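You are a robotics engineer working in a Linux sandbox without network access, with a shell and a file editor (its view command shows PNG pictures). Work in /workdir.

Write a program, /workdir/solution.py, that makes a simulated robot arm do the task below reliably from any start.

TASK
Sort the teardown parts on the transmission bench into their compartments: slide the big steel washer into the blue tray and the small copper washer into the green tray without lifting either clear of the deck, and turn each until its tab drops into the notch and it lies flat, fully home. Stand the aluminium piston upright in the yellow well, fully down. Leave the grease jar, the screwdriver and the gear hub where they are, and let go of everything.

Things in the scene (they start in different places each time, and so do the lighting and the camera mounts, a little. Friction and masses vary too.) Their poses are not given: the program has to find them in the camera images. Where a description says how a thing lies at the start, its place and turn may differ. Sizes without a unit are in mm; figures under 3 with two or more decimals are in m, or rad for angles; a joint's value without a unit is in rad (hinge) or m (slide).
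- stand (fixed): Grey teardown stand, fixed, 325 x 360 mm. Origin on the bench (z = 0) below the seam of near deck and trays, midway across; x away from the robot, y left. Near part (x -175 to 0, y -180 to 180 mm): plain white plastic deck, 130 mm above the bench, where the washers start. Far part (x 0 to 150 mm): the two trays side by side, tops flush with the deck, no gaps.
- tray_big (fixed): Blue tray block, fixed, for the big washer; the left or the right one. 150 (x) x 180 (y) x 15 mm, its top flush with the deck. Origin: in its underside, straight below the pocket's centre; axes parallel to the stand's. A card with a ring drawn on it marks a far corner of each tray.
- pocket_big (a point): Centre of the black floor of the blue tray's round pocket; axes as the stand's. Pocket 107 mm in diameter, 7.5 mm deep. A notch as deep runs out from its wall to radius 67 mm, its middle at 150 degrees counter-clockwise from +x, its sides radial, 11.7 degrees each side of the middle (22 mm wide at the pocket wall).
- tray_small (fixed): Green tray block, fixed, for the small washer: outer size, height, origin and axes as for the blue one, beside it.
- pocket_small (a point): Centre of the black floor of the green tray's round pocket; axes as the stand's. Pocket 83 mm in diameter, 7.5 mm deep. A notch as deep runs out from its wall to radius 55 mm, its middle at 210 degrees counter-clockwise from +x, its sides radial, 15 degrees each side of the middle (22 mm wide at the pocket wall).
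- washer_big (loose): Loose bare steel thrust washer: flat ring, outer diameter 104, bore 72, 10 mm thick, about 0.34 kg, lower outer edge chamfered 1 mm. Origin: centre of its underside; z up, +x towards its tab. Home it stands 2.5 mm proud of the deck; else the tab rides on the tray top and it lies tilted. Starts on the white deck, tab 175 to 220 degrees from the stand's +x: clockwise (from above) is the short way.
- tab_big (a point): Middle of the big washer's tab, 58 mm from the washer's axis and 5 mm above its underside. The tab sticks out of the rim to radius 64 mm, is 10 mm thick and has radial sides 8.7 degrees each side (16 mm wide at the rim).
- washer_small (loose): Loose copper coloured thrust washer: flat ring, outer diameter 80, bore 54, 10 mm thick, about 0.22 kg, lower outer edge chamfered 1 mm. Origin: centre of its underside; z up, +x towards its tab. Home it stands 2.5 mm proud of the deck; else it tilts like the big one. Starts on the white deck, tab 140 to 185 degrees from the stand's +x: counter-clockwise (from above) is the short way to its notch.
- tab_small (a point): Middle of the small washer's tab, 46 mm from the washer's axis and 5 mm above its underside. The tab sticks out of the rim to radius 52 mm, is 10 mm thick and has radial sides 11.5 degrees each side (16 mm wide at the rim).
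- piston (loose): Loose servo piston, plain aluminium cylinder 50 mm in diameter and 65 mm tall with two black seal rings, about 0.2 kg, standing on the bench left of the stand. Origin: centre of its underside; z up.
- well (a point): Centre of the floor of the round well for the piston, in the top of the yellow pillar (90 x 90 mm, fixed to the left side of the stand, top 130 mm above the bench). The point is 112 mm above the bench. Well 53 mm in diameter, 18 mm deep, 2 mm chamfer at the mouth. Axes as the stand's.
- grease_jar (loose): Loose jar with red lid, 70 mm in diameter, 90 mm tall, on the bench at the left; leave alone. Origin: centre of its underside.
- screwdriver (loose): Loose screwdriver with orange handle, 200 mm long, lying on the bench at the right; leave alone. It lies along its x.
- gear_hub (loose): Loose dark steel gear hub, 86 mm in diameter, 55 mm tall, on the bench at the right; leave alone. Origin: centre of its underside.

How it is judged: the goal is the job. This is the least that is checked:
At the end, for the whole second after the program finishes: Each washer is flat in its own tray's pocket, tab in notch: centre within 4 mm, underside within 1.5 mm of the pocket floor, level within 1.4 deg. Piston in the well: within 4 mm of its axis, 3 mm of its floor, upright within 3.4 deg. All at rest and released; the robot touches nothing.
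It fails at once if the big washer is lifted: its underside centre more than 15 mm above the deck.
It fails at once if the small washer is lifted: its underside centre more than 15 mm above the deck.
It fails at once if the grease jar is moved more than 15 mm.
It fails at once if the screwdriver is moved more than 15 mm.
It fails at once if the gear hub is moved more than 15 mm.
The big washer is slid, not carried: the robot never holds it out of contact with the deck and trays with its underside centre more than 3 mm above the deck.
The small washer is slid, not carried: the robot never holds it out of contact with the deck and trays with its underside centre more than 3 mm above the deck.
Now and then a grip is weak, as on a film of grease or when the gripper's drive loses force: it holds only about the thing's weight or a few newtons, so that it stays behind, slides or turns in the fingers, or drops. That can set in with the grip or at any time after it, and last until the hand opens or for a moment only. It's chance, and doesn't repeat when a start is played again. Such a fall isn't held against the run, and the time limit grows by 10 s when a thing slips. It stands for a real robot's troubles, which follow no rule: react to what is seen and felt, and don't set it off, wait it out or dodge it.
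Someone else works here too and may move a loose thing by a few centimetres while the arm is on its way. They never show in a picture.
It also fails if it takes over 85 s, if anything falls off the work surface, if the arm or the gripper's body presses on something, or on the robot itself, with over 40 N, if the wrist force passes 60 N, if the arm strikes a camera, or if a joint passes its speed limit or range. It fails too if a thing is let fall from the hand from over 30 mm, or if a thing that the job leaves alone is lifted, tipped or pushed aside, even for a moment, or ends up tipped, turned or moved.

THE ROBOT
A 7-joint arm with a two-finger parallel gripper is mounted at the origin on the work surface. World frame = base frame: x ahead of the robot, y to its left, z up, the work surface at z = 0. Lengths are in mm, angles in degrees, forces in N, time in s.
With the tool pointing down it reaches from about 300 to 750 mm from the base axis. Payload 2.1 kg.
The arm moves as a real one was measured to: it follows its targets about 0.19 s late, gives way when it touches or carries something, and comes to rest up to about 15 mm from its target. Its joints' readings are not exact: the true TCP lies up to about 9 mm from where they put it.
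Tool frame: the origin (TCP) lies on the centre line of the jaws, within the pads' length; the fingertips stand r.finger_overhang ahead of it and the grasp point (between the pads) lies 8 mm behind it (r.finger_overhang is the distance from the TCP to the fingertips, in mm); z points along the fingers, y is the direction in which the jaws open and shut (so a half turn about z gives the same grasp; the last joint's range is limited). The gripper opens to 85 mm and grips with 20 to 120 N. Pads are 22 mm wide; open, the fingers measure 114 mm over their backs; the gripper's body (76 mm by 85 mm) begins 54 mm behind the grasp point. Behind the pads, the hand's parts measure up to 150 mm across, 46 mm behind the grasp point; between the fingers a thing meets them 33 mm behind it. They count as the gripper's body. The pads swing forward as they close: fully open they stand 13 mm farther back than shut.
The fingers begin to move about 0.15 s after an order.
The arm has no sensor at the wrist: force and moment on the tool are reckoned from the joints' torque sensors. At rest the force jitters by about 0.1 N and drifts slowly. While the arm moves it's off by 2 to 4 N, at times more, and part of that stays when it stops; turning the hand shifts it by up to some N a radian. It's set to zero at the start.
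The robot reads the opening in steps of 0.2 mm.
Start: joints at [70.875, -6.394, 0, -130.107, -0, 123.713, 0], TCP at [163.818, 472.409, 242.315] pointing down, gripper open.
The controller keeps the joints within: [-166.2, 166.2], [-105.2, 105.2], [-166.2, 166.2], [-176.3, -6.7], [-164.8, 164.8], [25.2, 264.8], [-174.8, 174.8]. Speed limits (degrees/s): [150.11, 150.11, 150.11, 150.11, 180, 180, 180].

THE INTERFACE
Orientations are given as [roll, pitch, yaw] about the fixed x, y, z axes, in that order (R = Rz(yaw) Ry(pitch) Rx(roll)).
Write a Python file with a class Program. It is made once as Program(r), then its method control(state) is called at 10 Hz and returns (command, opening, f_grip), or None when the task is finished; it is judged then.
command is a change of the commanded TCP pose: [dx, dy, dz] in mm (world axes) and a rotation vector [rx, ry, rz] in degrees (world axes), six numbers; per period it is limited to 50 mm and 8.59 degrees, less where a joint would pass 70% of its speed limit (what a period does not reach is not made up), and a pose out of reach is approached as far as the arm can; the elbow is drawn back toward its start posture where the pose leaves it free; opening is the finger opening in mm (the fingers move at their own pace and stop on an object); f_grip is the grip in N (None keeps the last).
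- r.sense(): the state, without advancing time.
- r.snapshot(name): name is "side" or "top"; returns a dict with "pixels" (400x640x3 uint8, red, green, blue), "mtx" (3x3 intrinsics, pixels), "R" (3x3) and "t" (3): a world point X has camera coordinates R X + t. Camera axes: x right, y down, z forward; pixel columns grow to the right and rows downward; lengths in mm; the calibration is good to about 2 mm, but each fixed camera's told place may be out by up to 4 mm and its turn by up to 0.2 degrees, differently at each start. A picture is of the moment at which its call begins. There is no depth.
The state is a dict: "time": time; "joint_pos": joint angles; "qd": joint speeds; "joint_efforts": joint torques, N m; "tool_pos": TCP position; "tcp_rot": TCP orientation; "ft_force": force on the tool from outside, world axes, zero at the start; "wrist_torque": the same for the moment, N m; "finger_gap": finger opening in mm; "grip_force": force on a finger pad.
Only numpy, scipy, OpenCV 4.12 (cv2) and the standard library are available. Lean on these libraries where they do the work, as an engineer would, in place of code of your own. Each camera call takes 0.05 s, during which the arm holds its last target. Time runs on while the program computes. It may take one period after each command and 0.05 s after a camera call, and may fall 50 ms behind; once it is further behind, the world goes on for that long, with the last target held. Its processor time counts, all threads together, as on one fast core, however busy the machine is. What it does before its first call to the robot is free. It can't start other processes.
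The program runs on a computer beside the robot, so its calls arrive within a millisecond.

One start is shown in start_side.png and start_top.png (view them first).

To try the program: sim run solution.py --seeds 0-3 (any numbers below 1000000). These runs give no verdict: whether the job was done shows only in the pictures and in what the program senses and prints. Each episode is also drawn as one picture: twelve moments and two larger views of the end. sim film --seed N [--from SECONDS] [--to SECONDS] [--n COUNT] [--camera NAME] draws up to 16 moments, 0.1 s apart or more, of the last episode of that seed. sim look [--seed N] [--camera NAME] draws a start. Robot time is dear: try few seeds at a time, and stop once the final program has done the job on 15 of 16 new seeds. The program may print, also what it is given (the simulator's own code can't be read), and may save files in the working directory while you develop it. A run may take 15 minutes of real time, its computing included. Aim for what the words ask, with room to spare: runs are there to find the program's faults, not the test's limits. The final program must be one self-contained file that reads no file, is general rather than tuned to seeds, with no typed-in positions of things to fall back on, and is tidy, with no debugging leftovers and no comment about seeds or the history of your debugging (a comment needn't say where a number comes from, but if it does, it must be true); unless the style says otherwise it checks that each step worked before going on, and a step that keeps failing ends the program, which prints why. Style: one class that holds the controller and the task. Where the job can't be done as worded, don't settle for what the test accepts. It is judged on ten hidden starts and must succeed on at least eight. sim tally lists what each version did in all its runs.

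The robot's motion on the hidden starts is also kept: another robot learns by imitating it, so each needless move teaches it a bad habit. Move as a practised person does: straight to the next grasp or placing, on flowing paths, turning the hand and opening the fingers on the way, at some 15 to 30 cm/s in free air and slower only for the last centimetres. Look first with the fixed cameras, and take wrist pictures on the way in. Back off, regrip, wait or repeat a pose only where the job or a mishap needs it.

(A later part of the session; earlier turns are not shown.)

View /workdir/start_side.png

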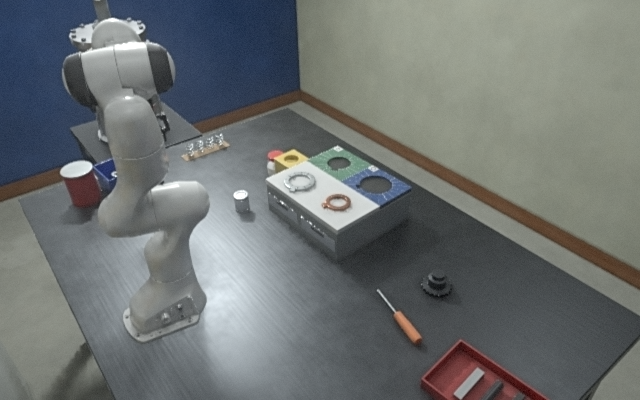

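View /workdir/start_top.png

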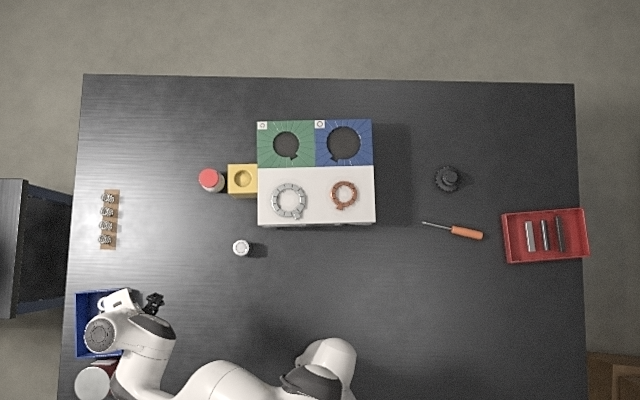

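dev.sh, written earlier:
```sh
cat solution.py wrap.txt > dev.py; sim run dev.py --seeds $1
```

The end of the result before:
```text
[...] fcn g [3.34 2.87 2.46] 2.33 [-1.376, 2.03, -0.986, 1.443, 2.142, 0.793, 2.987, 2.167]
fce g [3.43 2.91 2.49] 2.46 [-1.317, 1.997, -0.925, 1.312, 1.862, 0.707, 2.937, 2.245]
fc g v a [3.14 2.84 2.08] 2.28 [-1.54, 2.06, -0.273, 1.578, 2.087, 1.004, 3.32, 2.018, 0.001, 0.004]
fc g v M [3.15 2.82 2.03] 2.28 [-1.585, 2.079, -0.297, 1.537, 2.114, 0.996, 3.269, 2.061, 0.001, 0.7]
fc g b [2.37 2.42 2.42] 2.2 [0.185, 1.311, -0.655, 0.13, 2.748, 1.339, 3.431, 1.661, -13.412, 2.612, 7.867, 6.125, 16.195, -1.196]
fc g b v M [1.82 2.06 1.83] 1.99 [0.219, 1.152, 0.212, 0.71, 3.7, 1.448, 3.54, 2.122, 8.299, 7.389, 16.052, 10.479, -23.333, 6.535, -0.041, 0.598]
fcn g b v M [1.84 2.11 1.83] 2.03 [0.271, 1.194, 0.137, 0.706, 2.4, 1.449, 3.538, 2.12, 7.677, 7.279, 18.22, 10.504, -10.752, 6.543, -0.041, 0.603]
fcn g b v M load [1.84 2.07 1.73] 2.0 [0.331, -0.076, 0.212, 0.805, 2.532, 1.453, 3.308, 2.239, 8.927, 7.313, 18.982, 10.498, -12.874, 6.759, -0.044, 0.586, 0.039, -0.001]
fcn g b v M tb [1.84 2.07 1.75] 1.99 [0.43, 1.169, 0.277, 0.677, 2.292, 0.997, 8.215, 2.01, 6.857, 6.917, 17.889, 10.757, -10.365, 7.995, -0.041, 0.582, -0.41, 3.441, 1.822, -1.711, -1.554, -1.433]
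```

```bash
cd /workdir && cat solution.py
```

```bash
cd /workdir && cat t2.py; cat wrap.txt; cat dev.sh; cat c4.py; cat off.py; ls runs; sim tally
```

```text
"""Sort the teardown parts: slide two washers into their pockets, stand the piston in its well.

A washer is held from inside its bore, turned while it slides, and felt to drop. What the side
camera sees of the fingers and the held parts corrects the arm's readings as the job goes on.

Units are mm, degrees, N and s. Things are placed in the stand's frame. A hand pose is
[x, y, z, yaw] in the robot's frame, with the tool pointing down.
"""
from types import SimpleNamespace

import cv2
import numpy as np
from scipy.ndimage import gaussian_filter1d
from scipy.spatial.transform import Rotation

# The parts
DECK_Z = 130.0
STAND_BOX = (-175.0, 150.0, -180.0, 180.0)
PILLAR_HALF = 45.0
POCKET_DEPTH = 7.5
WASHER_HEIGHT = 10.0
TAB_LENGTH = 12.0
GROOVES = 12                # oil grooves on a washer's face; the tab lies midway between two
PISTON_RADIUS = 25.0
PISTON_HEIGHT = 65.0
WELL_RADIUS = 26.5
WELL_DEPTH = 18.0
JAR_RADIUS = 35.0
JAR_HEIGHT = 90.0

# The arm: modified Denavit-Hartenberg rows (a, d, alpha); stiffness and dry friction in SI units
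LINKS = [(0, 333, 0), (0, 0, -90), (0, 316, 90), (82.5, 0, 90), (-82.5, 384, -90), (0, 0, 90), (88, 0, 90)]
JOINT_STIFFNESS = np.diag([64.0, 48, 80, 40, 56, 40, 16])
TOOL_STIFFNESS = np.diag([650.0, 650, 650, 30, 30, 30])
JOINT_FRICTION = np.array([0.7, 1.08, 1.0, 1.08, 1.3, 1.0, 0.3])
TO_SI = np.array([1e-3] * 3 + [np.pi / 180] * 3)
PERIOD = 0.1
LAG = 0.2                   # the hand runs this far behind the planned pose
WIDE, NARROW = 85.0, 4.0    # finger openings
PAD_BITE = 5.0              # depth of the pads in a bore; deeper, the thicker finger links bear

# The motion
FREE_SPEED = 260.0
SLIDE_SPEED = 150.0
TOUCH_SPEED = 35.0
TURN_SPEED = 55.0
CLEAR_Z = 180.0             # TCP height that clears everything on the stand
PISTON_CLEAR_Z = 220.0      # and the piston in its well too
PISTON_GRASP_DEPTH = 21.0   # TCP below the piston's top
TRIES = 3

RES = 1.5                   # mm per pixel of a plan view
ACROSS = np.arange(-55, 55.1, 0.5)      # columns of an elevation view


def turn(angle):
    c, s = np.cos(np.radians(angle)), np.sin(np.radians(angle))
    return np.array([[c, -s], [s, c]])


def heading(angle):
    return np.stack([np.cos(np.radians(angle)), np.sin(np.radians(angle))], -1)


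def bearing(vector):
    return np.degrees(np.arctan2(vector[1], vector[0]))


def wrap(angle, period=360.0):
    return (angle + period / 2) % period - period / 2


def at_height(xy, z):
    xy = np.asarray(xy, float)
    return np.concatenate([xy, np.full(xy.shape[:-1] + (1,), z)], -1)


def grid(centre, half, step=RES):
    """Points of a plan view about a centre, x down the rows and y along the columns."""
    counts = np.round(np.broadcast_to(half, 2) / step)
    axes = [c + step * np.arange(-n, n + 1) for c, n in zip(centre, counts)]
    return np.stack(np.meshgrid(*axes, indexing="ij"), -1)


def peak_of(score):
    """Row and column of the highest value, to a fraction of a pixel."""
    best = np.clip(np.unravel_index(score.argmax(), score.shape), 1, np.array(score.shape) - 2)
    row, column = best
    before, at, after = np.array([score[row - 1:row + 2, column], score[row, column - 1:column + 2]]).T
    return best + np.clip((after - before) / np.maximum(4 * at - 2 * before - 2 * after, 1e-9), -1, 1)


def box_distance(xy, box):
    low, high = np.array(box[::2]), np.array(box[1::2])
    return np.linalg.norm(xy - np.clip(xy, low, high), axis=-1)


def straight_edge(start, end):
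    """Outline as rows of a point and its normal."""
    start, end = np.array(start, float), np.array(end, float)
    length = np.linalg.norm(end - start)
    along = (end - start) / length
    points = start + np.arange(6, length - 5, 4.0)[:, None] * along
    return np.hstack([points, np.tile([along[1], -along[0]], (len(points), 1))])


def progress(elapsed, duration, ramp):
    """Share of a stroke done: even speed between two cosine ramps."""
    def ramped(t):
        t = max(t, 0.0)
        return (t - ramp / np.pi * np.sin(np.pi * t / ramp)) / 2 if t < ramp else t - ramp / 2
    return (ramped(elapsed) - ramped(elapsed - duration + ramp)) / (duration - ramp)


def pointing_down(yaw):
    return Rotation.from_euler("xyz", [180, 0, yaw], degrees=True)


class Program:
    def __init__(self, r):
        self.r = r
        self.bias = np.zeros(10)        # errors of the seven joint readings and of the pictures' x, y, z
        self.doubt = np.diag([0.35] * 7 + [3.0, 3.0, 1.0]) ** 2
        self.calibrated = False
        self.read(r.sense())

        self.base = self.hand.copy()    # the plan is this pose plus all strokes
        self.strokes = []
        self.sent = (self.hand[:3].copy(), self.rotation)
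        self.trim = np.zeros(6)
        self.pressure = None            # force to press down with, in place of holding a height
        self.free_force = 0.0           # vertical force reading with nothing touched
        self.opening, self.grip = WIDE, 30.0
        self.clear_z = CLEAR_Z

        self.stand_in = {"top": np.zeros(3), "side": np.zeros(3)}   # x, y, turn as each camera has it
        self.stand = np.zeros(3)
        self.washers = [
            SimpleNamespace(name="big washer", bore=36.0, rim=52.0, height=WASHER_HEIGHT, copper=False,
                            notch=150.0, grip_gap=57.5, tab_range=(165, 230)),
            SimpleNamespace(name="small washer", bore=27.0, rim=40.0, height=WASHER_HEIGHT, copper=True,
                            notch=210.0, grip_gap=38.0, tab_range=(130, 195))]
        self.piston = SimpleNamespace(name="piston", rim=PISTON_RADIUS, height=PISTON_HEIGHT)
        self.steps = self.task()

    def control(self, state):
        self.read(state)
        try:
            next(self.steps)
        except StopIteration:
            return None
        except RuntimeError as reason:
            print(f"Stopped: {reason}.")
            return None
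        return self.servo(), self.opening, self.grip

    # ------------------------------------------------------------------ the task
    # Steps are generators that yield once a period. Those that can fail return what went wrong.

    def task(self):
        self.survey()
        for washer in self.washers:
            yield from self.seat_washer(washer)
        yield from self.place_piston()
        for washer in self.washers:
            yield from self.confirm_washer(washer)
        print("Done: both washers and the piston are home.")

    def seat_washer(self, washer):
        for _ in range(TRIES):
            fault = (yield from self.take_washer(washer)) or (yield from self.slide_washer(washer))
            yield from self.let_go(NARROW)
            if not fault:
                return
            print(f"The {washer.name} {fault}.")
            yield from self.find_again(washer)
            if washer.home:
                return
        raise RuntimeError(f"the {washer.name} {fault}, after {TRIES} tries")

    def confirm_washer(self, washer):
        """A washer that was felt to drop must also be seen at home."""
        for tries_left in range(TRIES, -1, -1):
            if not washer.home:
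                yield from self.find_again(washer)
            if washer.home:
                return
            if tries_left:
                print(f"The {washer.name} is not home.")
                yield from self.seat_washer(washer)
        raise RuntimeError(f"the {washer.name} does not stay home")

    def take_washer(self, washer):
        """Put the shut fingers in the bore and spread them."""
        self.opening = NARROW
        side = yield from self.approach(washer, lambda: self.facing_yaw(washer.xy), self.tip_at(washer.top + 14))
        on_deck = washer.xy[0] < -washer.rim
        gauge = on_deck and not self.calibrated
        if gauge:
            self.sight_fingers(side, 3.0)
        self.move(xy=self.to_robot(washer.xy), duration=0.5)

        grip_z = self.tip_at(washer.top - PAD_BITE + 0.5, washer.grip_gap)
        touched = yield from self.lower_until_touch(self.tip_at(DECK_Z - 14) if gauge else grip_z, TOUCH_SPEED)
        if touched and self.hand[2] > self.tip_at(washer.top - (0 if gauge else 3)):
            return "was met from above"
        if gauge:
            if not touched:
                return "has no deck under it"
            self.correct((0, 0, 1), self.hand[2] - self.tip_at(DECK_Z), 0.4)
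            self.move(z=grip_z, duration=0.3)
        self.opening, self.grip = WIDE, 30.0
        if on_deck:
            self.sight_fingers(self.look("side"), 0.8)
        yield from self.fingers_settled()
        if not -17 < self.gap - washer.grip_gap < 5:
            return "is not on the fingers"

        # The jaws centre the washer along their line only; across it, friction leaves it where it was.
        jaw = heading(self.hand[3] + 90)
        if on_deck and self.follow(washer, self.look("side"), 24.0):
            centred = self.gap > washer.grip_gap - 3
            self.correct((*jaw, 0), (self.hand[:2] - self.to_robot(washer.xy)) @ jaw, 1.0 if centred else 2.0)
            self.calibrated = True
        washer.in_hand = (self.to_robot(washer.xy) - self.hand[:2]) @ heading(self.hand[3])
        print(washer.name, 'offset', (self.sensitivity @ self.bias).round(1), 'gap %.1f' % self.gap, 'e %.1f score %.2f' % (washer.in_hand, washer.score))  # DEV
        return None

    def slide_washer(self, washer):
        """Slide and turn the washer, lightly pressed down, until it is felt to drop."""
        self.press(5.0)
        washer.tab_range = (0, 0)
        yaw = self.hand[3] + wrap(washer.notch - washer.angle)
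        goal = self.to_robot(washer.pocket) - washer.in_hand * heading(yaw)
        way = goal - self.hand[:2]
        self.move(xy=goal + 1.5 * heading(bearing(way)), yaw=yaw, speed=SLIDE_SPEED, ramp=0.8,
                  bow=turn(self.stand[2]) @ self.detour(washer))
        washer.xy = washer.pocket

        def depth():
            bite = min(PAD_BITE + max(washer.grip_gap - self.gap, 0) / 2, WASHER_HEIGHT)
            return self.tip_at(level - bite, self.gap) - self.hand[2]
        level = DECK_Z + WASHER_HEIGHT
        if np.linalg.norm(way) > 30:
            yield from self.wait(self.time_left() - 0.5)
            print('level %.1f' % -depth())  # DEV
            level -= depth()

        def dropped():
            return depth() > POCKET_DEPTH - 1.5
        yield from self.wait(self.time_left() + LAG + 0.2, dropped)
        if not (yield from self.sink(dropped)):
            print('search', (self.hand[:2] - goal).round(1), '%.1f' % depth(), self.now)  # DEV
            yield from self.feel_around(dropped, twist=0.8)
        self.relax()
        yield from self.wait(0.2)
        print('seat', (self.hand[:2] - goal).round(1), 'drop %.1f yaw %.1f t %.1f' % (depth(), self.hand[3] - yaw, self.now))  # DEV
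        if not dropped():
            return "did not drop into its pocket"
        for axis in range(2):
            self.correct(np.eye(3)[axis], self.hand[axis] - goal[axis], 1.5)
        washer.angle = washer.notch
        return None

    def detour(self, washer):
        """Sideways bow of the slide that keeps the washer off the other one and the other pocket."""
        other = next(w for w in self.washers if w is not washer)
        share = np.linspace(0, 1, 30)[:, None]
        way = washer.pocket - washer.xy
        across = heading(bearing(way) + 90)
        tab = washer.rim * heading(washer.angle + share[:, 0] * wrap(washer.notch - washer.angle))
        other_tab = other.xy + other.rim * heading(other.angle)

        def cost(bow):
            path = washer.xy + share * way + 4 * share * (1 - share) * bow * across
            room = min(np.linalg.norm(mine - its, axis=1).min() - my_radius - its_radius
                       for mine, my_radius in ((path, washer.rim), (path + tab, TAB_LENGTH))
                       for its, its_radius in ((other.xy, other.rim), (other_tab, TAB_LENGTH)))
            room = min(room, np.linalg.norm(path - other.pocket, axis=1).min() - other.rim - 15)
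            return abs(bow) + 10 * max(12 - room, 0)
        return min(np.arange(-60, 61, 3.0), key=cost) * across

    def place_piston(self):
        for _ in range(TRIES):
            fault = (yield from self.take_piston()) or (yield from self.insert_piston())
            self.clear_z = PISTON_CLEAR_Z
            yield from self.let_go(WIDE)
            if not fault:
                yield from self.wait(self.time_left() + LAG)
                if self.piston_stands_home(self.look("side")):
                    return
                fault = "is not seen in its well"
            print(f"The piston {fault}.")
            yield from self.find_again(self.piston)
            if self.piston.home:
                return
        raise RuntimeError(f"the piston {fault}, after {TRIES} tries")

    def take_piston(self):
        piston = self.piston
        self.opening = WIDE
        yield from self.approach(piston, self.piston_yaw, self.tip_at(piston.top + 15, WIDE))
        if (yield from self.lower_until_touch(piston.top - PISTON_GRASP_DEPTH, 70.0 if piston.seen else 45.0)):
            return "was met from above"
        # Closing to just under its width cannot flick the piston away if it stands off to one side.
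        self.opening, self.grip = 2 * PISTON_RADIUS - 4, 60.0
        top = self.look("top")
        for washer in self.washers:
            if not washer.home and self.in_sight(washer):
                self.find_washer(washer, top)
                print(washer.name, 'seen', (washer.xy - washer.pocket).round(1), '%.1f' % (washer.angle - washer.notch), washer.home, '%.1f' % washer.score)  # DEV
        yield from self.fingers_settled()
        print('piston gap %.1f %.0f' % (self.gap, self.state['grip_force']), (self.hand[:2] - self.to_robot(piston.xy)).round(1), piston.seen, '%.2f' % piston.score)  # DEV
        if self.gap < self.opening + 0.8:
            return "is not between the fingers"
        self.opening = 0.0
        piston.hang = self.hand[2] - (piston.top - PISTON_HEIGHT)
        return None

    def insert_piston(self):
        def lost():
            return self.gap < 2 * PISTON_RADIUS - 8

        def below(depth):
            return lambda: self.hand[2] < rim_z - depth
        rim_z = DECK_Z + self.piston.hang
        goal = self.to_robot(self.well)
        self.move(z=rim_z + 22, ramp=0.5)
        self.move(xy=goal, yaw=self.facing_yaw(self.well), delay=max(self.time_left() - 0.4, 0))
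        self.move(z=rim_z + 10, duration=0.6, delay=self.time_left() - 0.5)
        if (yield from self.wait(self.time_left(), lost)):
            return "slipped from the fingers"

        aside = self.sight_piston(self.look("side"), self.to_stand(self.hand[:2]), self.hand[2] - self.piston.hang)
        print('held %.1f' % aside)  # DEV
        goal = goal - aside * heading(self.facing_yaw(self.well))
        self.move(xy=goal, duration=0.4)
        yield from self.wait(min(abs(aside) / 20, 0.4))
< truncated lines 339-630 >
...h = 2 * radius * view.focus / (ends @ view.matrix[2, :3] + view.matrix[2, 3]).min()
            cv2.line(clear, *np.round(self.project(view, ends)).astype(int).tolist(), 0, round(width))
        if z < DECK_Z:
            for box in (STAND_BOX, self.pillar):
                corners = np.array([(x, y, h) for x in box[:2] for y in box[2:] for h in (0, DECK_Z)])
                cv2.fillConvexPoly(clear, cv2.convexHull(np.round(self.project(view, corners)).astype(np.int32)), 0)
        return cv2.remap(clear, self.project(view, at_height(xy, z)), None, cv2.INTER_NEAREST) > 0

    def in_sight(self, thing):
        """Whether the top camera has a clear view of a thing."""
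        return self.visible(self.cameras["top"], grid(thing.xy, thing.rim, 8), thing.top).mean() > 0.95

    # ------------------------------------------------------------------ finding things from above

    def survey(self):
        """Find everything before the arm sets off."""
        pictures = {name: self.r.snapshot(name) for name in self.stand_in}
        top, side = (self.view(name, pictures[name]) for name in ("top", "side"))
        rough, green_side = self.find_trays(top)
        near, far, right, left = STAND_BOX
        outline = np.vstack([straight_edge(*ends) for ends in (
            ((0, right), (0, left)), ((far, left), (near, left)), ((near, left), (near, right)),
            ((near, right), (far, right)), ((far, right), (far, left)))])
        self.stand_in["top"] = self.fit_outline(top, outline, DECK_Z, rough, (12, 6, 4))
        self.stand_in["side"] = self.fit_outline(side, outline, DECK_Z, self.stand_in["top"], (18, 8, 5, 4))
        self.stand = 0.6 * self.stand_in["top"] + 0.4 * self.stand_in["side"]
        self.cameras = {name: self.view(name, picture) for name, picture in pictures.items()}
        top = self.cameras["top"]

        beside = grid((0, left + PILLAR_HALF), (170, PILLAR_HALF - 10))
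        red, green, blue = np.moveaxis(self.sample(top, beside, DECK_Z), -1, 0)
        pillar = self.blob_centre(beside, np.minimum(red, green) - blue, "yellow pillar")
        self.well = self.fit_circle(top, WELL_RADIUS, DECK_Z, pillar, (12, 6, 3))
        self.pillar = (self.well[0] - PILLAR_HALF, self.well[0] + PILLAR_HALF, left, left + 2 * PILLAR_HALF)
        for washer, sign in zip(self.washers, (-green_side, green_side)):
            washer.pocket = self.fit_circle(top, washer.rim + 1.5, DECK_Z, (far / 2, sign * left / 2), (8, 3))
        self.find_jar(top)
        for thing in self.washers + [self.piston]:
            if not self.find(thing, top):
                raise RuntimeError(f"the {thing.name} is not to be seen")
            self.memorise(thing, self.cameras["side"])
        for washer in self.washers:
            washer.tab_range = (washer.angle - 14, washer.angle + 14)

    @staticmethod
    def blob_centre(places, strength, name):
        strength = cv2.GaussianBlur(strength, (0, 0), 1.5)
        peak = np.percentile(strength, 99.8)
        if peak < 8:
            raise RuntimeError(f"the {name} is not to be seen")
        _, labels, stats, _ = cv2.connectedComponentsWithStats((strength > peak / 2).astype(np.uint8))
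        blob = places[labels == 1 + stats[1:, cv2.CC_STAT_AREA].argmax()]
        return np.array(cv2.minAreaRect(blob.astype(np.float32))[0])

    def find_trays(self, top):
        """Rough pose of the stand, and whether the green tray is on its left (1) or right (-1)."""
        within_reach = grid((600, 0), (280, 450), 3.0)
        red, green, blue = np.moveaxis(self.sample(top, within_reach, DECK_Z), -1, 0)
        green_tray = self.blob_centre(within_reach, green - np.maximum(red, blue), "green tray")
        blue_tray = self.blob_centre(within_reach, blue - np.maximum(red, green), "blue tray")
        green_side = np.sign(green_tray[1] - blue_tray[1])
        angle = bearing((green_tray - blue_tray) * green_side) - 90
        return np.r_[(green_tray + blue_tray) / 2 - STAND_BOX[1] / 2 * heading(angle), angle], green_side

    def fit_outline(self, view, outline, z, pose, reaches):
        """Lay a flat outline on the strongest edges near it; returns x, y and turn."""
        pose = np.array(pose, float)
        for reach in reaches:
            points, normals = outline[:, :2] @ turn(pose[2]).T, outline[:, 2:] @ turn(pose[2]).T
            steps = np.arange(-reach - 1.5, reach + 1.6, 0.5)
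            profiles = self.sample(view, pose[:2] + points[:, None] + steps[:, None] * normals[:, None], z)
            contrast = np.linalg.norm(profiles[:, 6:] - profiles[:, :-6], axis=2)
            found = steps[3:-3][cv2.GaussianBlur(contrast, (7, 1), 1.5).argmax(1)]
            leverage = np.radians(points[:, 0] * normals[:, 1] - points[:, 1] * normals[:, 0])
            terms = np.column_stack([normals, leverage, np.ones(len(points))])
            weights = np.ones(len(points))
            for _ in range(8):
                change = np.linalg.lstsq(terms * weights[:, None], found * weights, rcond=1e-6)[0]
                weights = 1 / np.hypot(1, found - terms @ change)
            pose += change[:3]
        return pose

    def fit_circle(self, view, radius, z, centre, reaches):
        normals = heading(np.arange(0, 360, 6.0))
        return self.fit_outline(view, np.hstack([radius * normals, normals]), z, (*centre, 0), reaches)[:2]

    def find(self, thing, top):
        return self.find_piston(top) if thing is self.piston else self.find_washer(thing, top)

    def find_jar(self, top):
        bench = grid((-50, 430), (300, 250), 3.0)
        red, green, blue = np.moveaxis(self.sample(top, bench, JAR_HEIGHT), -1, 0)
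        self.jar = self.blob_centre(bench, red - 2 * green + np.minimum(green, blue), "grease jar")

    def find_piston(self, top):
        """Look for the piston's bright round top on the bench left of the stand, then at the well."""
        piston = self.piston
        home_top = DECK_Z - WELL_DEPTH + PISTON_HEIGHT
        directions = heading(np.arange(0, 360, 15.0))
        for places, z in ((grid((-60, 390), (290, 230), 2.0), PISTON_HEIGHT), (grid(self.well, 64, 2.0), home_top)):
            blue = cv2.GaussianBlur(self.sample(top, places, z)[..., 2], (0, 0), 1)
            score = np.zeros_like(blue)
            for direction in directions:
                inside, outside = (np.roll(blue, np.round(-radius * direction / 2).astype(int), (0, 1))
                                   for radius in (PISTON_RADIUS - 4, PISTON_RADIUS + 4))
                score += np.clip((inside - outside) / 30, -1, 1) / len(directions)
            score *= self.visible(top, places, z) & (np.linalg.norm(places - self.jar, axis=2) > 50)
            piston.score = score.max()  # DEV
            if score.max() > (0.75 if z < DECK_Z else 0.55):
                best = places[np.unravel_index(score.argmax(), score.shape)]
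                piston.xy = self.fit_circle(top, PISTON_RADIUS, z, best, (5, 3))
                piston.home = z > DECK_Z and np.linalg.norm(piston.xy - self.well) < 4
                piston.top = z + 0.75 * WELL_DEPTH if z > DECK_Z else z
                return True
        return False

    def find_washer(self, washer, top):
        """Find a washer by its ring of grooves, which gives its turn up to a twelfth, then its tab."""
        face = DECK_Z + WASHER_HEIGHT
        near, far, _, left = STAND_BOX
        places = grid(((near + far) / 2, 0), ((far - near) / 2 + 15, left + 15))
        image = self.sample(top, places, face)
        red, green, blue = np.moveaxis(cv2.GaussianBlur(image, (0, 0), 1), -1, 0)
        copper, painted = red - green > 20, np.maximum(green, blue) - red > 14
        metal = (copper if washer.copper else ~copper & ~painted) & self.visible(top, places, face)
        brush = cv2.getStructuringElement(cv2.MORPH_ELLIPSE, (7, 7))
        grooves = np.minimum(cv2.morphologyEx(image.mean(2), cv2.MORPH_BLACKHAT, brush), 40)

        offsets = grid((0, 0), washer.rim)
        middle, half_width = (washer.rim + washer.bore) / 2, (washer.rim - washer.bore) / 2
        band = np.clip(half_width - 1.5 - abs(np.linalg.norm(offsets, axis=2) - middle), 0, 2)
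        band /= band.sum()
        phase = GROOVES * np.arctan2(offsets[..., 1], offsets[..., 0])
        real, imaginary, cover = (
            cv2.filter2D(picture.astype(np.float32), -1, band * weight, borderType=cv2.BORDER_CONSTANT)
            for picture, weight in ((grooves, np.cos(phase)), (grooves, np.sin(phase)), (metal, 1)))
        score = np.hypot(real, imaginary) * cover ** 2
        score *= box_distance(places, np.array(STAND_BOX) + washer.bore * np.array([1, -1, 1, -1])) == 0
        best = np.unravel_index(score.argmax(), score.shape)
        washer.score = score.max()  # DEV
        washer.wave = score[np.linalg.norm(places - places[best], axis=2) > 8].max()  # DEV
        if score[best] < 2:
            return False
        washer.xy, washer.top = places[0, 0] + RES * peak_of(score), face

        angles = (bearing((real[best], imaginary[best])) + 180 + 360 * np.arange(GROOVES)) / GROOVES
        tab = grid((washer.rim + 7, 0), (4, 6)).reshape(-1, 2)
        tabs = self.sample(top, washer.xy + np.array([tab @ turn(angle).T for angle in angles]), face)
        colour = np.median(self.sample(top, washer.xy + middle * heading(angles)[None], face), (0, 1))
        unlike_beside = np.minimum(*(np.linalg.norm(tabs - np.roll(tabs, step, 0), axis=2).mean(1) for step in (1, -1)))
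        unlike_washer = np.linalg.norm(tabs.mean(1) - colour, axis=1)
        low, high = washer.tab_range
        expected = abs(wrap(angles - (low + high) / 2)) < (high - low) / 2
        washer.tabs = unlike_beside - 0.5 * unlike_washer  # DEV
        washer.angle = angles[(unlike_beside - 0.5 * unlike_washer + 100 * expected).argmax()]

        if np.linalg.norm(washer.xy - washer.pocket) < 12:
            washer.top = face - POCKET_DEPTH / 2
            washer.xy = washer.xy + (washer.xy - top.eye[:2]) * (face - washer.top) / (top.eye[2] - face)
        washer.home = np.linalg.norm(washer.xy - washer.pocket) < 3.5 and abs(wrap(washer.angle - washer.notch)) < 5
        return True

    # ------------------------------------------------------------------ watching from the side

    def patch(self, side, thing, margin):
        """Grey plan view about a thing, what is visible in it, and where the thing's picture lies."""
        foot = (side.eye[:2] - thing.xy) * thing.height / (side.eye[2] - thing.top + thing.height)
        offsets = grid((0, 0), thing.rim + 8 + 0.8 * thing.height + margin) + foot / 2
        places = thing.xy + offsets
        grey = cv2.GaussianBlur(self.sample(side, places, thing.top).mean(2), (0, 0), 1) - 128
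        on_axis = np.clip(offsets @ foot / (foot @ foot), 0, 1)[..., None] * foot
        outline = np.linalg.norm(offsets - on_axis, axis=2) < thing.rim + 8
        return grey, self.visible(side, places, thing.top).astype(np.float32), outline

    def memorise(self, thing, side):
        grey, visible, outline = self.patch(side, thing, 0)
        thing.looks = grey, visible * outline, outline.sum()

    def follow(self, thing, side, reach, doubt=0.0):
        """Find a thing again by how it looked before, correlating only what nothing hides.

        It counts as moved only if the new place matches better than the old by more than the doubt.
        """
        model, model_mask, area = thing.looks
        image, mask, _ = self.patch(side, thing, reach)

        def total(of_image, of_model):
            return cv2.matchTemplate(mask * of_image, model_mask * of_model, cv2.TM_CCORR)
        count = np.maximum(total(1, 1), 1)
        image_mean, model_mean = total(image, 1) / count, total(1, model) / count
        covariance = total(image, model) / count - image_mean * model_mean
        image_variance = total(image ** 2, 1) / count - image_mean ** 2
        model_variance = total(1, model ** 2) / count - model_mean ** 2
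        score = covariance / np.sqrt(np.maximum(image_variance, 9) * np.maximum(model_variance, 9))
        middle = len(score) // 2
        unmoved = score[middle - 2:middle + 3, middle - 2:middle + 3].max()
        score *= count > 0.3 * area
        thing.score = score.max()  # DEV
        thing.dbg = (unmoved, count[middle, middle] / area, RES * (peak_of(score) - middle))  # DEV
        if score.max() < 0.75 or count[middle, middle] < 0.25 * area:
            return False
        if score.max() >= unmoved + doubt:
            thing.xy = thing.xy + RES * (peak_of(score) - middle)
        return True

    def sight_fingers(self, side, spread):
        """Correct the hand's place across the line of sight from the dark stripe of the shut fingertips."""
        xy = self.to_stand(self.hand[:2])
        light = self.elevation(side, xy, self.hand[2] - self.tip_at(0) + np.arange(1, 10, 1.0)).max(2).mean(0)
        stripe = 64 * gaussian_filter1d(np.log(light / light.max() + 0.2), 8, order=2) * (abs(ACROSS) < 20)
        print('fingers %.1f %.2f' % (ACROSS[stripe.argmax()], stripe.max()), self.now)  # DEV
        if stripe.max() > 0.12:
            self.correct((*heading(self.facing_yaw(xy)), 0), -ACROSS[stripe.argmax()], spread)

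    def edge_strength(self, image, axis):
        """Colour contrast along an axis of an image, saturated so that highlights do not rule."""
        slope = np.linalg.norm(np.gradient(cv2.GaussianBlur(image, (0, 0), 2), axis=axis), axis=2) / image.mean()
        return slope / (slope + 0.02)

    def sight_piston(self, side, xy, foot_z):
        """How far the piston's flanks stand from a place, across the line of sight."""
        flanks = self.edge_strength(self.elevation(side, xy, foot_z + np.arange(0, PISTON_HEIGHT - 4, 1.0)), 1).mean(0)
        width = np.count_nonzero(abs(ACROSS) < PISTON_RADIUS) + 1
        centres = ACROSS[width // 2:-width // 2]
        return centres[(gaussian_filter1d(flanks[width:] + flanks[:-width], 2) * (abs(centres) < 20)).argmax()]

    def piston_stands_home(self, side):
        """Whether the piston is seen over the well, with its top at the height of one fully down."""
        floor = DECK_Z - WELL_DEPTH
        aside = self.sight_piston(side, self.well, floor + 8)
        heights = np.arange(-35, 55, 0.5)
        rims = self.edge_strength(self.elevation(side, self.well, floor + PISTON_HEIGHT + heights), 0)
        columns = np.flatnonzero(abs(abs(ACROSS - aside) - 14) < 7)
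        steepness = (side.eye[2] - floor - PISTON_HEIGHT) / np.linalg.norm(side.eye[:2] - self.well)
        bulge = np.round(2 * steepness * np.sqrt(PISTON_RADIUS ** 2 - (ACROSS[columns] - aside) ** 2)).astype(int)
        rows = np.flatnonzero(abs(heights - 8) < 20)[:, None]
        score = (rims[rows + bulge, columns] + rims[rows - bulge, columns]).mean(1)
        proud = heights[rows[score.argmax(), 0]]
        print('home? aside %.1f proud %.1f score %.2f' % (aside, proud, score.max()))  # DEV
        return abs(aside) < 5 and abs(proud) < 6
```

```text
from c4 import *
import io,contextlib
for fn in sorted(glob.glob('runs/*.pkl')):
    fn=fn[5:-4];L,P,p,get=opn(fn);print('==',fn);T=np.array([l['time'] for l in L]);n=0
    x0=p.piston.xy.copy();done=False
    for name,st,c in P[2:-2]:
        i=abs(T-st['time']).argmin();l=L[i];tag=l['tag'];prev=L[i-1]['tag']
        if name!='side':continue
        p.read(st);p.bias[:]=0;p.bias[7:]=st['tool_pos']-l['hand'][:3];p.read(st);v=p.view('side',c)
        if 'take_wash' in prev and st['finger_gap']<6 and st['tool_pos'][2]<176 and p.to_stand(p.hand[:2])[0]<-40:
            p.bias[:]=0;p.read(st);print('   z%.0f'%p.hand[2],end=' ');p.sight_fingers(v,1e9)
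        if 'take_pist/approach' in prev and not done:
            ok=p.follow(p.piston,v,60.,.08);print('   piston %.1f'%st['time'],'dist %.0f'%np.linalg.norm(p.hand[:3]-np.r_[p.to_robot(x0),0]),ok,'best %.2f unmoved %.2f vis %.2f'%(p.piston.score,*p.piston.dbg[:2]),p.piston.dbg[2],'=>',p.piston.xy-x0)
            done='approach' not in tag

import pickle as _p, time as _t, os as _o
_Base = Program
class _R:
    def __init__(s, r): s.r = r; s.finger_overhang = r.finger_overhang; s.pics = []
    def sense(s): return s.r.sense()
    def snapshot(s, n):
        st = s.r.sense(); p = s.r.snapshot(n); s.pics.append((n, st, p)); return p
class Program(_Base):
    def __init__(s, r):
        super().__init__(_R(r)); s.log = []
    def control(s, st):
        try: out = super().control(st)
        except Exception:
            import traceback; traceback.print_exc(); out = None
        g = s.steps; names = []
        while g is not None and hasattr(g, 'gi_code'): names.append(g.gi_code.co_name); g = g.gi_yieldfrom
        s.log.append(dict(st, tag='/'.join(n[:9] for n in names[1:]), ref=s.planned(st['time'] - LAG), err=getattr(s,'last_error',0), trim=s.trim.copy(), push=s.hand[2]-s.base[2] if s.pressure else 0, load=s.load(), hand=s.hand.copy(), sent=s.sent[0].copy()))
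        if out is None or st['time'] > 84:
            s.r.snapshot('top'); s.r.snapshot('side')
            name = 'runs/%d_%d.pkl' % (s.stand[0] * 10, s.stand[1] * 10); print(name)
            _p.dump((s.log, s.r.pics), open(name, 'wb')); return None
        return out
cat solution.py wrap.txt > dev.py; sim run dev.py --seeds $1
from off import *
def opn(fn):
    L,P=pickle.load(open('runs/%s.pkl'%fn,'rb'));p=load(L[0],P[0][2],P[1][2])
    def get(t,name='side'):
        n,st,c=min([q for q in P if q[0]==name],key=lambda q:abs(q[1]['time']-t));p.read(st);return p.view(name,c)
    return L,P,p,get
def norm(im,txt=''):
    im=np.ascontiguousarray((255*np.clip(im/np.percentile(im,99),0,1)).astype('u1'));cv2.putText(im,txt,(5,20),0,.6,(255,255,0),2);return im
def ele(p,v,xy,z,half=(70,60),res=.4):
    a=S.heading(p.facing_yaw(xy)-p.stand[2]);g=S.grid((0,0),half,res);X=np.dstack([xy+g[...,1:]*a,z-g[...,:1]])
    return cv2.remap(v.pixels,p.project(v,X),None,cv2.INTER_CUBIC)
if __name__=='__main__':
  rows=[];T=[]
  for fn,ts in(('5776_462',(2.5,3.5)),('5934_-691',(2.75,3.8,8.9,9.85))):
    L,P,p,get=opn(fn)
    for t in ts:v=get(t);T.append(norm(ele(p,v,p.to_stand(p.hand[:2]),p.hand[2]-11),fn+' %.1f'%t))
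  rows.append(np.hstack(T))
  for fn,ts in(('5792_-1093',(0,42.5,43,43.55,44.1,44.5)),('5920_521',(0,15.4,15.9,16.4,16.8,17.3)),('5934_-691',(0,18.3,18.8,19.35,20.15,20.6))):
    L,P,p,get=opn(fn);T=[]
    for t in ts:v=get(t);T.append(norm(ele(p,v,p.piston.xy,65,(105,90),.6),fn+' %.1f'%p.now))
    rows.append(np.hstack(T))
  cv2.imwrite('pics/a.png',np.vstack(rows)[...,::-1])
  T=[]
  for fn,ts in(('5687_-729',(0,16.5,40)),('5792_-1093',(0,16,33))):
    L,P,p,get=opn(fn);w=p.washers[0]
    for t in ts:
        v=get(t,'top');p.find_washer(w,v);print(fn,p.now,w.xy-w.pocket,w.angle,w.score,np.sort(w.tabs)[-3:]);T.append(norm(p.sample(v,S.grid(w.xy,90,.6),135.)[::-1,::-1]))
  cv2.imwrite('pics/b.png',np.hstack(T)[...,::-1])
import pickle,numpy as np,cv2,time,glob,sys
import solution as S
np.set_printoptions(precision=1,suppress=True,floatmode='fixed',linewidth=200)
class R:
    finger_overhang=11.
    def __init__(s,st,p):s.st=st;s.p=p
    def sense(s):return s.st
    def snapshot(s,n):return s.p[n]
def load(st,top,side):
    p=S.Program(R(st,dict(top=top,side=side)));p.survey();return p
if __name__=='__main__':
  T=[]
  for i in range(8):
    d=pickle.load(open('data/g%02d.pkl'%i,'rb'))
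    for k in range(2):
        t=time.process_time();p=load(d['state'],d['top'][k],d['side'][k]);t=time.process_time()-t
        print(i,'%.2f'%t,p.well,p.jar,p.piston.xy,'%.2f'%p.piston.score,*['| %s %s %.1f s%.2f w%.1f %s'%(w.pocket,w.xy,w.angle,w.score,w.wave,np.sort(w.tabs)[-2:]) for w in p.washers])
    top=p.cameras['top']
    T.append(np.vstack([p.sample(top,S.grid((0,0),75,.7)@S.turn(w.angle).T+w.xy,140.) for w in p.washers]+[p.sample(p.cameras[c],S.grid(p.piston.xy,75,.7),65.)*(.5+.5*p.visible(p.cameras[c],S.grid(p.piston.xy,75,.7),65.))[...,None] for c in('top','side')]))
    for j,r in enumerate((52,40,25,25)):
        T[-1]=np.ascontiguousarray(T[-1]);cv2.circle(T[-1],(107,107+215*j),int((r+3)/.7),(0,255,0));cv2.line(T[-1],(107,107+215*j),(107,214+215*j),(0,255,0))
  cv2.imwrite('pics/a.png',np.clip(np.hstack(T),0,255).astype('u1')[...,::-1])
  L,P=pickle.load(open('exp1.pkl','rb'));p=load(P[0][1],P[0][3],P[0][2]);w=p.washers[0];print(w.xy);T=[]
  for tag,st,s,t in P[1:6]:
    p.state=st;t0=time.process_time();v=p.view('side',s);ok=p.follow(w,v);print(tag,ok,w.xy,w.score,st['tool_pos'][:2]-p.to_robot(w.xy),time.process_time()-t0)
    T.append(np.hstack([(v.pixels*(.6+.4*v.clear[...,None])+(1-v.clear[...,None])*[40,0,0]) for v in(v,p.view('top',t))]))
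  cv2.imwrite('pics/b.png',np.vstack(T[::3]).astype('u1')[...,::-1])
5548_602.pkl
5687_-729.pkl
5776_462.pkl
5792_-1093.pkl
5909_-1437.pkl
5920_521.pkl
5934_-691.pkl
5978_-771.pkl
6149_-664.pkl
version 1, grab.py: 8 runs, on seeds 0-7; peak wrist force 0 N, highest fall 0 mm, largest shift of a thing to be left alone 0 mm
version 2, exp.py: 1 runs, on seeds 1; peak wrist force 15 N, highest fall 0 mm, largest shift of a thing to be left alone 0 mm
version 3, dev.py: 3 runs, on seeds 0-2; peak wrist force 46 N, highest fall 57 mm, largest shift of a thing to be left alone 0 mm
version 4, dev.py: 1 runs, on seeds 2; peak wrist force 13 N, highest fall 1 mm, largest shift of a thing to be left alone 0 mm
version 5, dev.py: 3 runs, on seeds 0-2; peak wrist force 18 N, highest fall 0 mm, largest shift of a thing to be left alone 0 mm
version 6, dev.py: 3 runs, on seeds 0-2; peak wrist force 19 N, highest fall 0 mm, largest shift of a thing to be left alone 0 mm
version 7, dev.py: 6 runs, on seeds 3-8; peak wrist force 19 N, highest fall 0 mm, largest shift of a thing to be left alone 0 mm
The program as it stands hasn't run.
```

```bash
cd /workdir && sed -n 336,632p solution.py
```

```text
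        goal = goal - aside * heading(self.facing_yaw(self.well))
        self.move(xy=goal, duration=0.4)
        yield from self.wait(min(abs(aside) / 20, 0.4))

        entered, bottomed = below(5.0), below(WELL_DEPTH - 1.5)
        yield from self.lower_until_touch(rim_z - WELL_DEPTH - 5, TOUCH_SPEED, 9.0)
        if not bottomed():
            self.press(6.0)
            if not (yield from self.sink(entered)):
                print('search', (self.hand[:2] - goal).round(1), '%.1f' % (rim_z - self.hand[2]), self.now)  # DEV
                yield from self.feel_around(entered)
            self.relax()
            if entered():
                self.press(10.0)
                yield from self.sink(bottomed)
        print('piston depth %.1f' % (rim_z - self.hand[2]), (self.hand[:2] - goal).round(1), self.now)  # DEV
        self.piston.xy = self.well
        if lost():
            return "slipped from the fingers"
        return None if entered() else "did not enter its well"

    def piston_yaw(self):
        """Yaw that keeps the open hand clear of the stand, pillar and jar with the least turning."""
        outline = np.array([(x, y) for x in (-20, 20) for y in np.linspace(-75, 75, 7)])
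        preferred = self.facing_yaw(self.well)
        if self.piston.top > DECK_Z:
            # It leans in the well's mouth: jaws that close along the lean set it upright.
            return preferred + wrap(bearing(self.piston.xy - self.well) + self.stand[2] + 90 - preferred, 180)

        def cost(yaw):
            points = self.piston.xy + outline @ turn(yaw - self.stand[2]).T
            room = min(box_distance(points, STAND_BOX).min(), box_distance(points, self.pillar).min(),
                       np.linalg.norm(points - self.jar, axis=1).min() - JAR_RADIUS)
            return abs(yaw - preferred) + 10 * max(30 - room, 0)
        return min(preferred + np.arange(-70, 111, 5.0), key=cost)

    def facing_yaw(self, xy):
        """Yaw at which the jaws work along the side camera's line of sight."""
        return bearing(xy - self.cameras["side"].eye[:2]) + self.stand[2] - 90

    def approach(self, thing, yaw, z):
        """Fly to just above a thing, watching whether it stays put. Returns the last view of it."""
        self.move(xy=self.to_robot(thing.xy), yaw=yaw())
        if self.goal()[2] > self.clear_z + 5:
            self.move(z=self.clear_z, duration=max(self.time_left() - 0.3, 0.6))
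        self.move(z=z, delay=max(self.time_left() - 0.55, 0.3))
        while True:
            yield from self.wait(self.time_left() - 0.1 if self.time_left() < 0.8 else 0.5)
            before = thing.xy
            view = self.look("top" if self.in_sight(thing) else "side")
            thing.seen = self.find(thing, view) if view.name == "top" else self.follow(thing, view, 60.0, 0.08)
            if np.linalg.norm(thing.xy - before) > 6:
                print('MOVED', thing.name, (thing.xy - before).round(1), self.now, thing.score)  # DEV
                self.move(xy=self.to_robot(thing.xy), yaw=yaw(), ramp=0.5)
            else:
                thing.xy = before
            if self.time_left() < 0.2:
                return view

    def let_go(self, opening):
        """Release, and start to rise as soon as the fingers are off."""
        self.relax()
        self.press(None)
        self.opening = opening
        yield from self.wait(0.2)
        self.move(z=max(self.clear_z, self.hand[2] + 45), ramp=0.5)
        yield from self.wait(self.time_left() - 0.35)

    def find_again(self, thing):
        """Swing the arm out of the top camera's way and find a thing afresh."""
        self.move(z=max(self.goal()[2], PISTON_CLEAR_Z))
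        swing = min(bearing(self.to_robot(thing.xy)) + 26, 70.0)
        self.move(xy=500 * heading(swing), yaw=max(self.goal()[3], swing - 120), delay=max(self.time_left() - 0.3, 0))
        yield from self.wait(self.time_left() + LAG)
        if not self.find(thing, self.look("top")):
            raise RuntimeError(f"the {thing.name} is not to be seen" + (" upright" if thing is self.piston else ""))
        side = self.look("side")
        self.memorise(thing, side)
        if thing is self.piston:
            thing.home = thing.home and self.piston_stands_home(side)

    # ------------------------------------------------------------------ moving and feeling

    def read(self, state):
        """Take in the state: the arm's frames and Jacobian, and the corrected pose of the hand."""
        self.state, self.now, self.gap = state, state["time"], state["finger_gap"]
        self.rotation = Rotation.from_euler("xyz", state["tcp_rot"], degrees=True)
        frame, frames = np.eye(4), []
        for (a, d, alpha), angle in zip(LINKS, state["joint_pos"]):
            twist, spin = np.eye(4), np.eye(4)
            twist[1:3, 1:3], twist[0, 3] = turn(alpha), a
            spin[:2, :2], spin[2, 3] = turn(angle), d
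            frame = frame @ twist @ spin
            frames.append(frame)
        self.frames = np.array(frames)
        axes, levers = self.frames[:, :3, 2], state["tool_pos"] - self.frames[:, :3, 3]
        self.jacobian = np.hstack([np.cross(axes, levers / 1000), axes]).T
        self.sensitivity = np.hstack([np.radians(np.cross(axes, levers)).T, np.eye(3)])
        self.hand = np.r_[state["tool_pos"] - self.sensitivity @ self.bias, state["tcp_rot"][2]]

    def correct(self, direction, excess, spread):
        """Kalman update: the hand is reckoned too far along a direction by so much, give or take."""
        row = np.asarray(direction) @ self.sensitivity
        gain = self.doubt @ row / (row @ self.doubt @ row + spread ** 2)
        self.bias += gain * excess
        self.doubt -= np.outer(gain, row @ self.doubt)
        shift = self.sensitivity @ gain * excess
        self.hand[:3] -= shift
        self.base[:3] -= shift

    def to_robot(self, xy):
        return turn(self.stand[2]) @ xy + self.stand[:2]

    def to_stand(self, xy):
        return (xy - self.stand[:2]) @ turn(self.stand[2])

    def tip_at(self, z, gap=NARROW):
        """TCP height that puts the fingertips at a height; they stand farther back when open."""
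        return z + self.r.finger_overhang - 13.0 * (gap / WIDE) ** 2

    def planned(self, time):
        pose = self.base.copy()
        for stroke in self.strokes:
            share = progress(time - stroke.start, stroke.duration, stroke.ramp)
            pose += share * stroke.change
            pose[:2] += 4 * share * (1 - share) * stroke.bow
        return pose

    def goal(self):
        return self.base + sum(stroke.change for stroke in self.strokes)

    def time_left(self):
        return max([stroke.start + stroke.duration - self.now for stroke in self.strokes] + [0.0])

    def move(self, xy=None, z=None, yaw=None, speed=FREE_SPEED, duration=None, ramp=0.7, delay=0.0, bow=(0, 0)):
        """Add a stroke to the plan. Strokes that overlap in time blend into one flowing path."""
        goal = self.goal()
        change = np.zeros(4)
        for part, value in ((slice(0, 2), xy), (2, z), (3, yaw)):
            if value is not None:
                change[part] = value - goal[part]
        if duration is None:
            cruise = max(np.linalg.norm(change[:3]) / speed, abs(change[3]) / TURN_SPEED)
            duration = cruise + ramp if cruise > ramp else max(2 * np.sqrt(cruise * ramp), 0.3)
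        self.strokes.append(SimpleNamespace(start=self.now + delay, duration=duration, change=change,
                                            ramp=min(ramp, duration / 2), bow=np.array(bow, float)))

    def hold(self, axes):
        """Drop what is planned along these axes and stay where the hand is."""
        self.base[axes] = self.hand[axes]
        for stroke in self.strokes:
            stroke.change[axes] = 0
        self.strokes = [stroke for stroke in self.strokes if stroke.change.any()]

    def relax(self):
        """Stop, and take the side load off whatever is held."""
        self.hold([0, 1, 3])
        self.trim[[0, 1, 5]] = 0

    def press(self, force):
        """Press down with a force from now on, or with None hold the present height."""
        self.hold([2])
        self.pressure = force
        self.base[2] -= force / 2 if force else 0

    def load(self):
        return self.state["ft_force"][2] - self.free_force

    def wait(self, duration, until=lambda: False):
        end = self.now + duration
        while self.now < end - 0.03 and not until():
            yield
        return until()

    def sink(self, done):
        """Let the pressing hand go down for as long as it does."""
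        height, end = np.inf, self.now + 3.0
        while (self.hand[2] < height - 0.6 or self.load() < self.pressure / 2) and self.now < end and not done():
            height = self.hand[2]
            yield from self.wait(0.3, done)
        return done()

    def feel_around(self, found, twist=0.0):
        """Circle ever wider about wherever the held part yields to, twisting it to and fro."""
        centre, yaw = self.hand[:2].copy(), self.goal()[3]
        first = self.facing_yaw(self.to_stand(centre)) + 90
        for step in range(14):
            centre += 0.4 * (self.hand[:2] - centre)
            self.move(xy=centre + (4.5 + 0.4 * step) * heading(first + 90.0 * step), duration=0.7,
                      yaw=yaw + twist * (step + 2) * np.cos(step * np.pi / 3))
            height = self.hand[2]
            yield from self.wait(0.4, lambda: self.hand[2] < height - 1.5)
            if self.hand[2] < height - 1.5:
                self.relax()
                yield from self.sink(found)
            if found():
                return

    def lower_until_touch(self, z, speed, force=4.5):
        self.free_force = self.state["ft_force"][2]
        self.move(z=z, speed=speed, ramp=0.3)
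        end = self.now + self.time_left()
        while self.now < end:
            if self.load() > force:
                self.hold([2])
                return True
            if abs(self.load()) < 2:
                self.free_force += 0.3 * self.load()
            yield
        return False

    def fingers_settled(self):
        yield from self.wait(0.35)
        gap = np.inf
        while abs(gap - self.gap) > 0.5:
            gap = self.gap
            yield

    def servo(self):
        """Command that keeps the soft, sticking arm on the plan: friction feed-forward plus PI."""
        due = self.planned(self.state["time"] - LAG)
        error = np.r_[due[:3] - self.hand[:3], (pointing_down(due[3]) * self.rotation.inv()).as_rotvec(degrees=True)]
        self.now = self.r.sense()["time"]
        rate = (self.planned(self.now + PERIOD / 2) - self.planned(self.now - PERIOD / 2)) / PERIOD
        velocity = np.r_[rate[:3], 0, 0, rate[3]] + 2.5 * error
        if self.pressure:
            self.base[2] -= np.clip(0.2 * (self.pressure - self.load()), -1.5, 2.0)
            self.base[2] = max(self.base[2], self.hand[2] - 14)
            velocity[2], error[2] = -2.0 * max(self.pressure - self.load() - 2, 0), 0

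        joint_speeds = np.linalg.pinv(self.jacobian) @ (velocity * TO_SI)
        stiffness = JOINT_STIFFNESS + self.jacobian.T @ TOOL_STIFFNESS @ self.jacobian
        friction = self.jacobian @ np.linalg.solve(stiffness, JOINT_FRICTION * np.tanh(joint_speeds / 0.02)) / TO_SI
        if self.pressure:
            friction[:2] += 3.5 * velocity[:2] / np.hypot(np.linalg.norm(velocity[:2]), 6.0)
        limit = np.array([10, 10, 8, 2, 2, 2])
        gain = 0.15 if self.pressure or np.linalg.norm(rate[:3]) < 60 else 0.06
        self.trim = np.clip(self.trim + gain * error, -limit, limit)
        offset = friction + 0.25 * error + self.trim
        self.last_error = error  # DEV

        target = self.planned(self.now + PERIOD)
        position = target[:3] + offset[:3] + self.sensitivity @ self.bias
        rotation = Rotation.from_rotvec(offset[3:], degrees=True) * pointing_down(target[3])
        shift = position - self.sent[0]
        twist = (rotation * self.sent[1].inv()).as_rotvec(degrees=True)
        shift *= 48 / max(np.linalg.norm(shift), 48)
        twist *= 8.4 / max(np.linalg.norm(twist), 8.4)
        self.sent = (self.sent[0] + shift, Rotation.from_rotvec(twist, degrees=True) * self.sent[1])
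        return np.r_[shift, twist]

    # ------------------------------------------------------------------ pictures

    def look(self, name):
        return self.view(name, self.r.snapshot(name))

    def view(self, name, picture):
        """A picture with its projection from the stand's frame."""
        frame = np.eye(4)
        frame[:2, :2], frame[:2, 3] = turn(self.stand_in[name][2]), self.stand_in[name][:2]
        matrix = picture["mtx"] @ np.c_[picture["R"], picture["t"]] @ frame
        return SimpleNamespace(name=name, pixels=picture["pixels"].astype(np.float32), matrix=matrix,
                               focus=picture["mtx"][0, 0], eye=-np.linalg.solve(matrix[:, :3], matrix[:, 3]))

    @staticmethod
    def project(view, points):
        image = points @ view.matrix[:, :3].T + view.matrix[:, 3]
        return (image[..., :2] / image[..., 2:]).astype(np.float32)

    def sample(self, view, xy, z):
        return cv2.remap(view.pixels, self.project(view, at_height(xy, z)), None, cv2.INTER_CUBIC)

    def elevation(self, side, xy, heights):
        """The side picture laid on an upright plane through a place, square to the line of sight."""
        line = xy + ACROSS[:, None] * heading(self.facing_yaw(xy) - self.stand[2])
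        points = np.array([at_height(line, z) for z in heights])
        return np.maximum(cv2.remap(side.pixels, self.project(side, points), None, cv2.INTER_CUBIC), 0)

    def visible(self, view, xy, z):
        """Which of these places neither the arm, as it now stands, nor the stand hides."""
        joints, wrist, tcp = self.frames[:, :3, 3], self.frames[4, :3], self.hand[:3]
        _, jaw, ahead = self.rotation.as_matrix().T
        flange = joints[6] + 107 * ahead
        capsules = [(joints[1], joints[2], 95), (joints[2], joints[3], 100), (joints[3], joints[4], 72),
                    (wrist @ (0, 70, -150, 1), wrist @ (0, 80, 0, 1), 60), (joints[4], joints[6], 75),
                    (joints[6] - 30 * ahead, flange - 20 * ahead, 75), (flange, tcp - 95 * ahead, 52)]
        for outward in (-jaw, jaw):
            pad = tcp + (self.gap / 2 + 5) * outward
            capsules += [(pad - 2 * ahead, pad - 45 * ahead, 17),
                         (pad - 40 * ahead + 12 * outward, tcp - 75 * ahead + 48 * outward, 25)]
        clear = np.ones(view.pixels.shape[:2], np.uint8)
        for start, end, radius in capsules:
            ends = np.array([start, end])
            ends[:, :2] = self.to_stand(ends[:, :2])
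            width = 2 * radius * view.focus / (ends @ view.matrix[2, :3] + view.matrix[2, 3]).min()
            cv2.line(clear, *np.round(self.project(view, ends)).astype(int).tolist(), 0, round(width))
        if z < DECK_Z:
```

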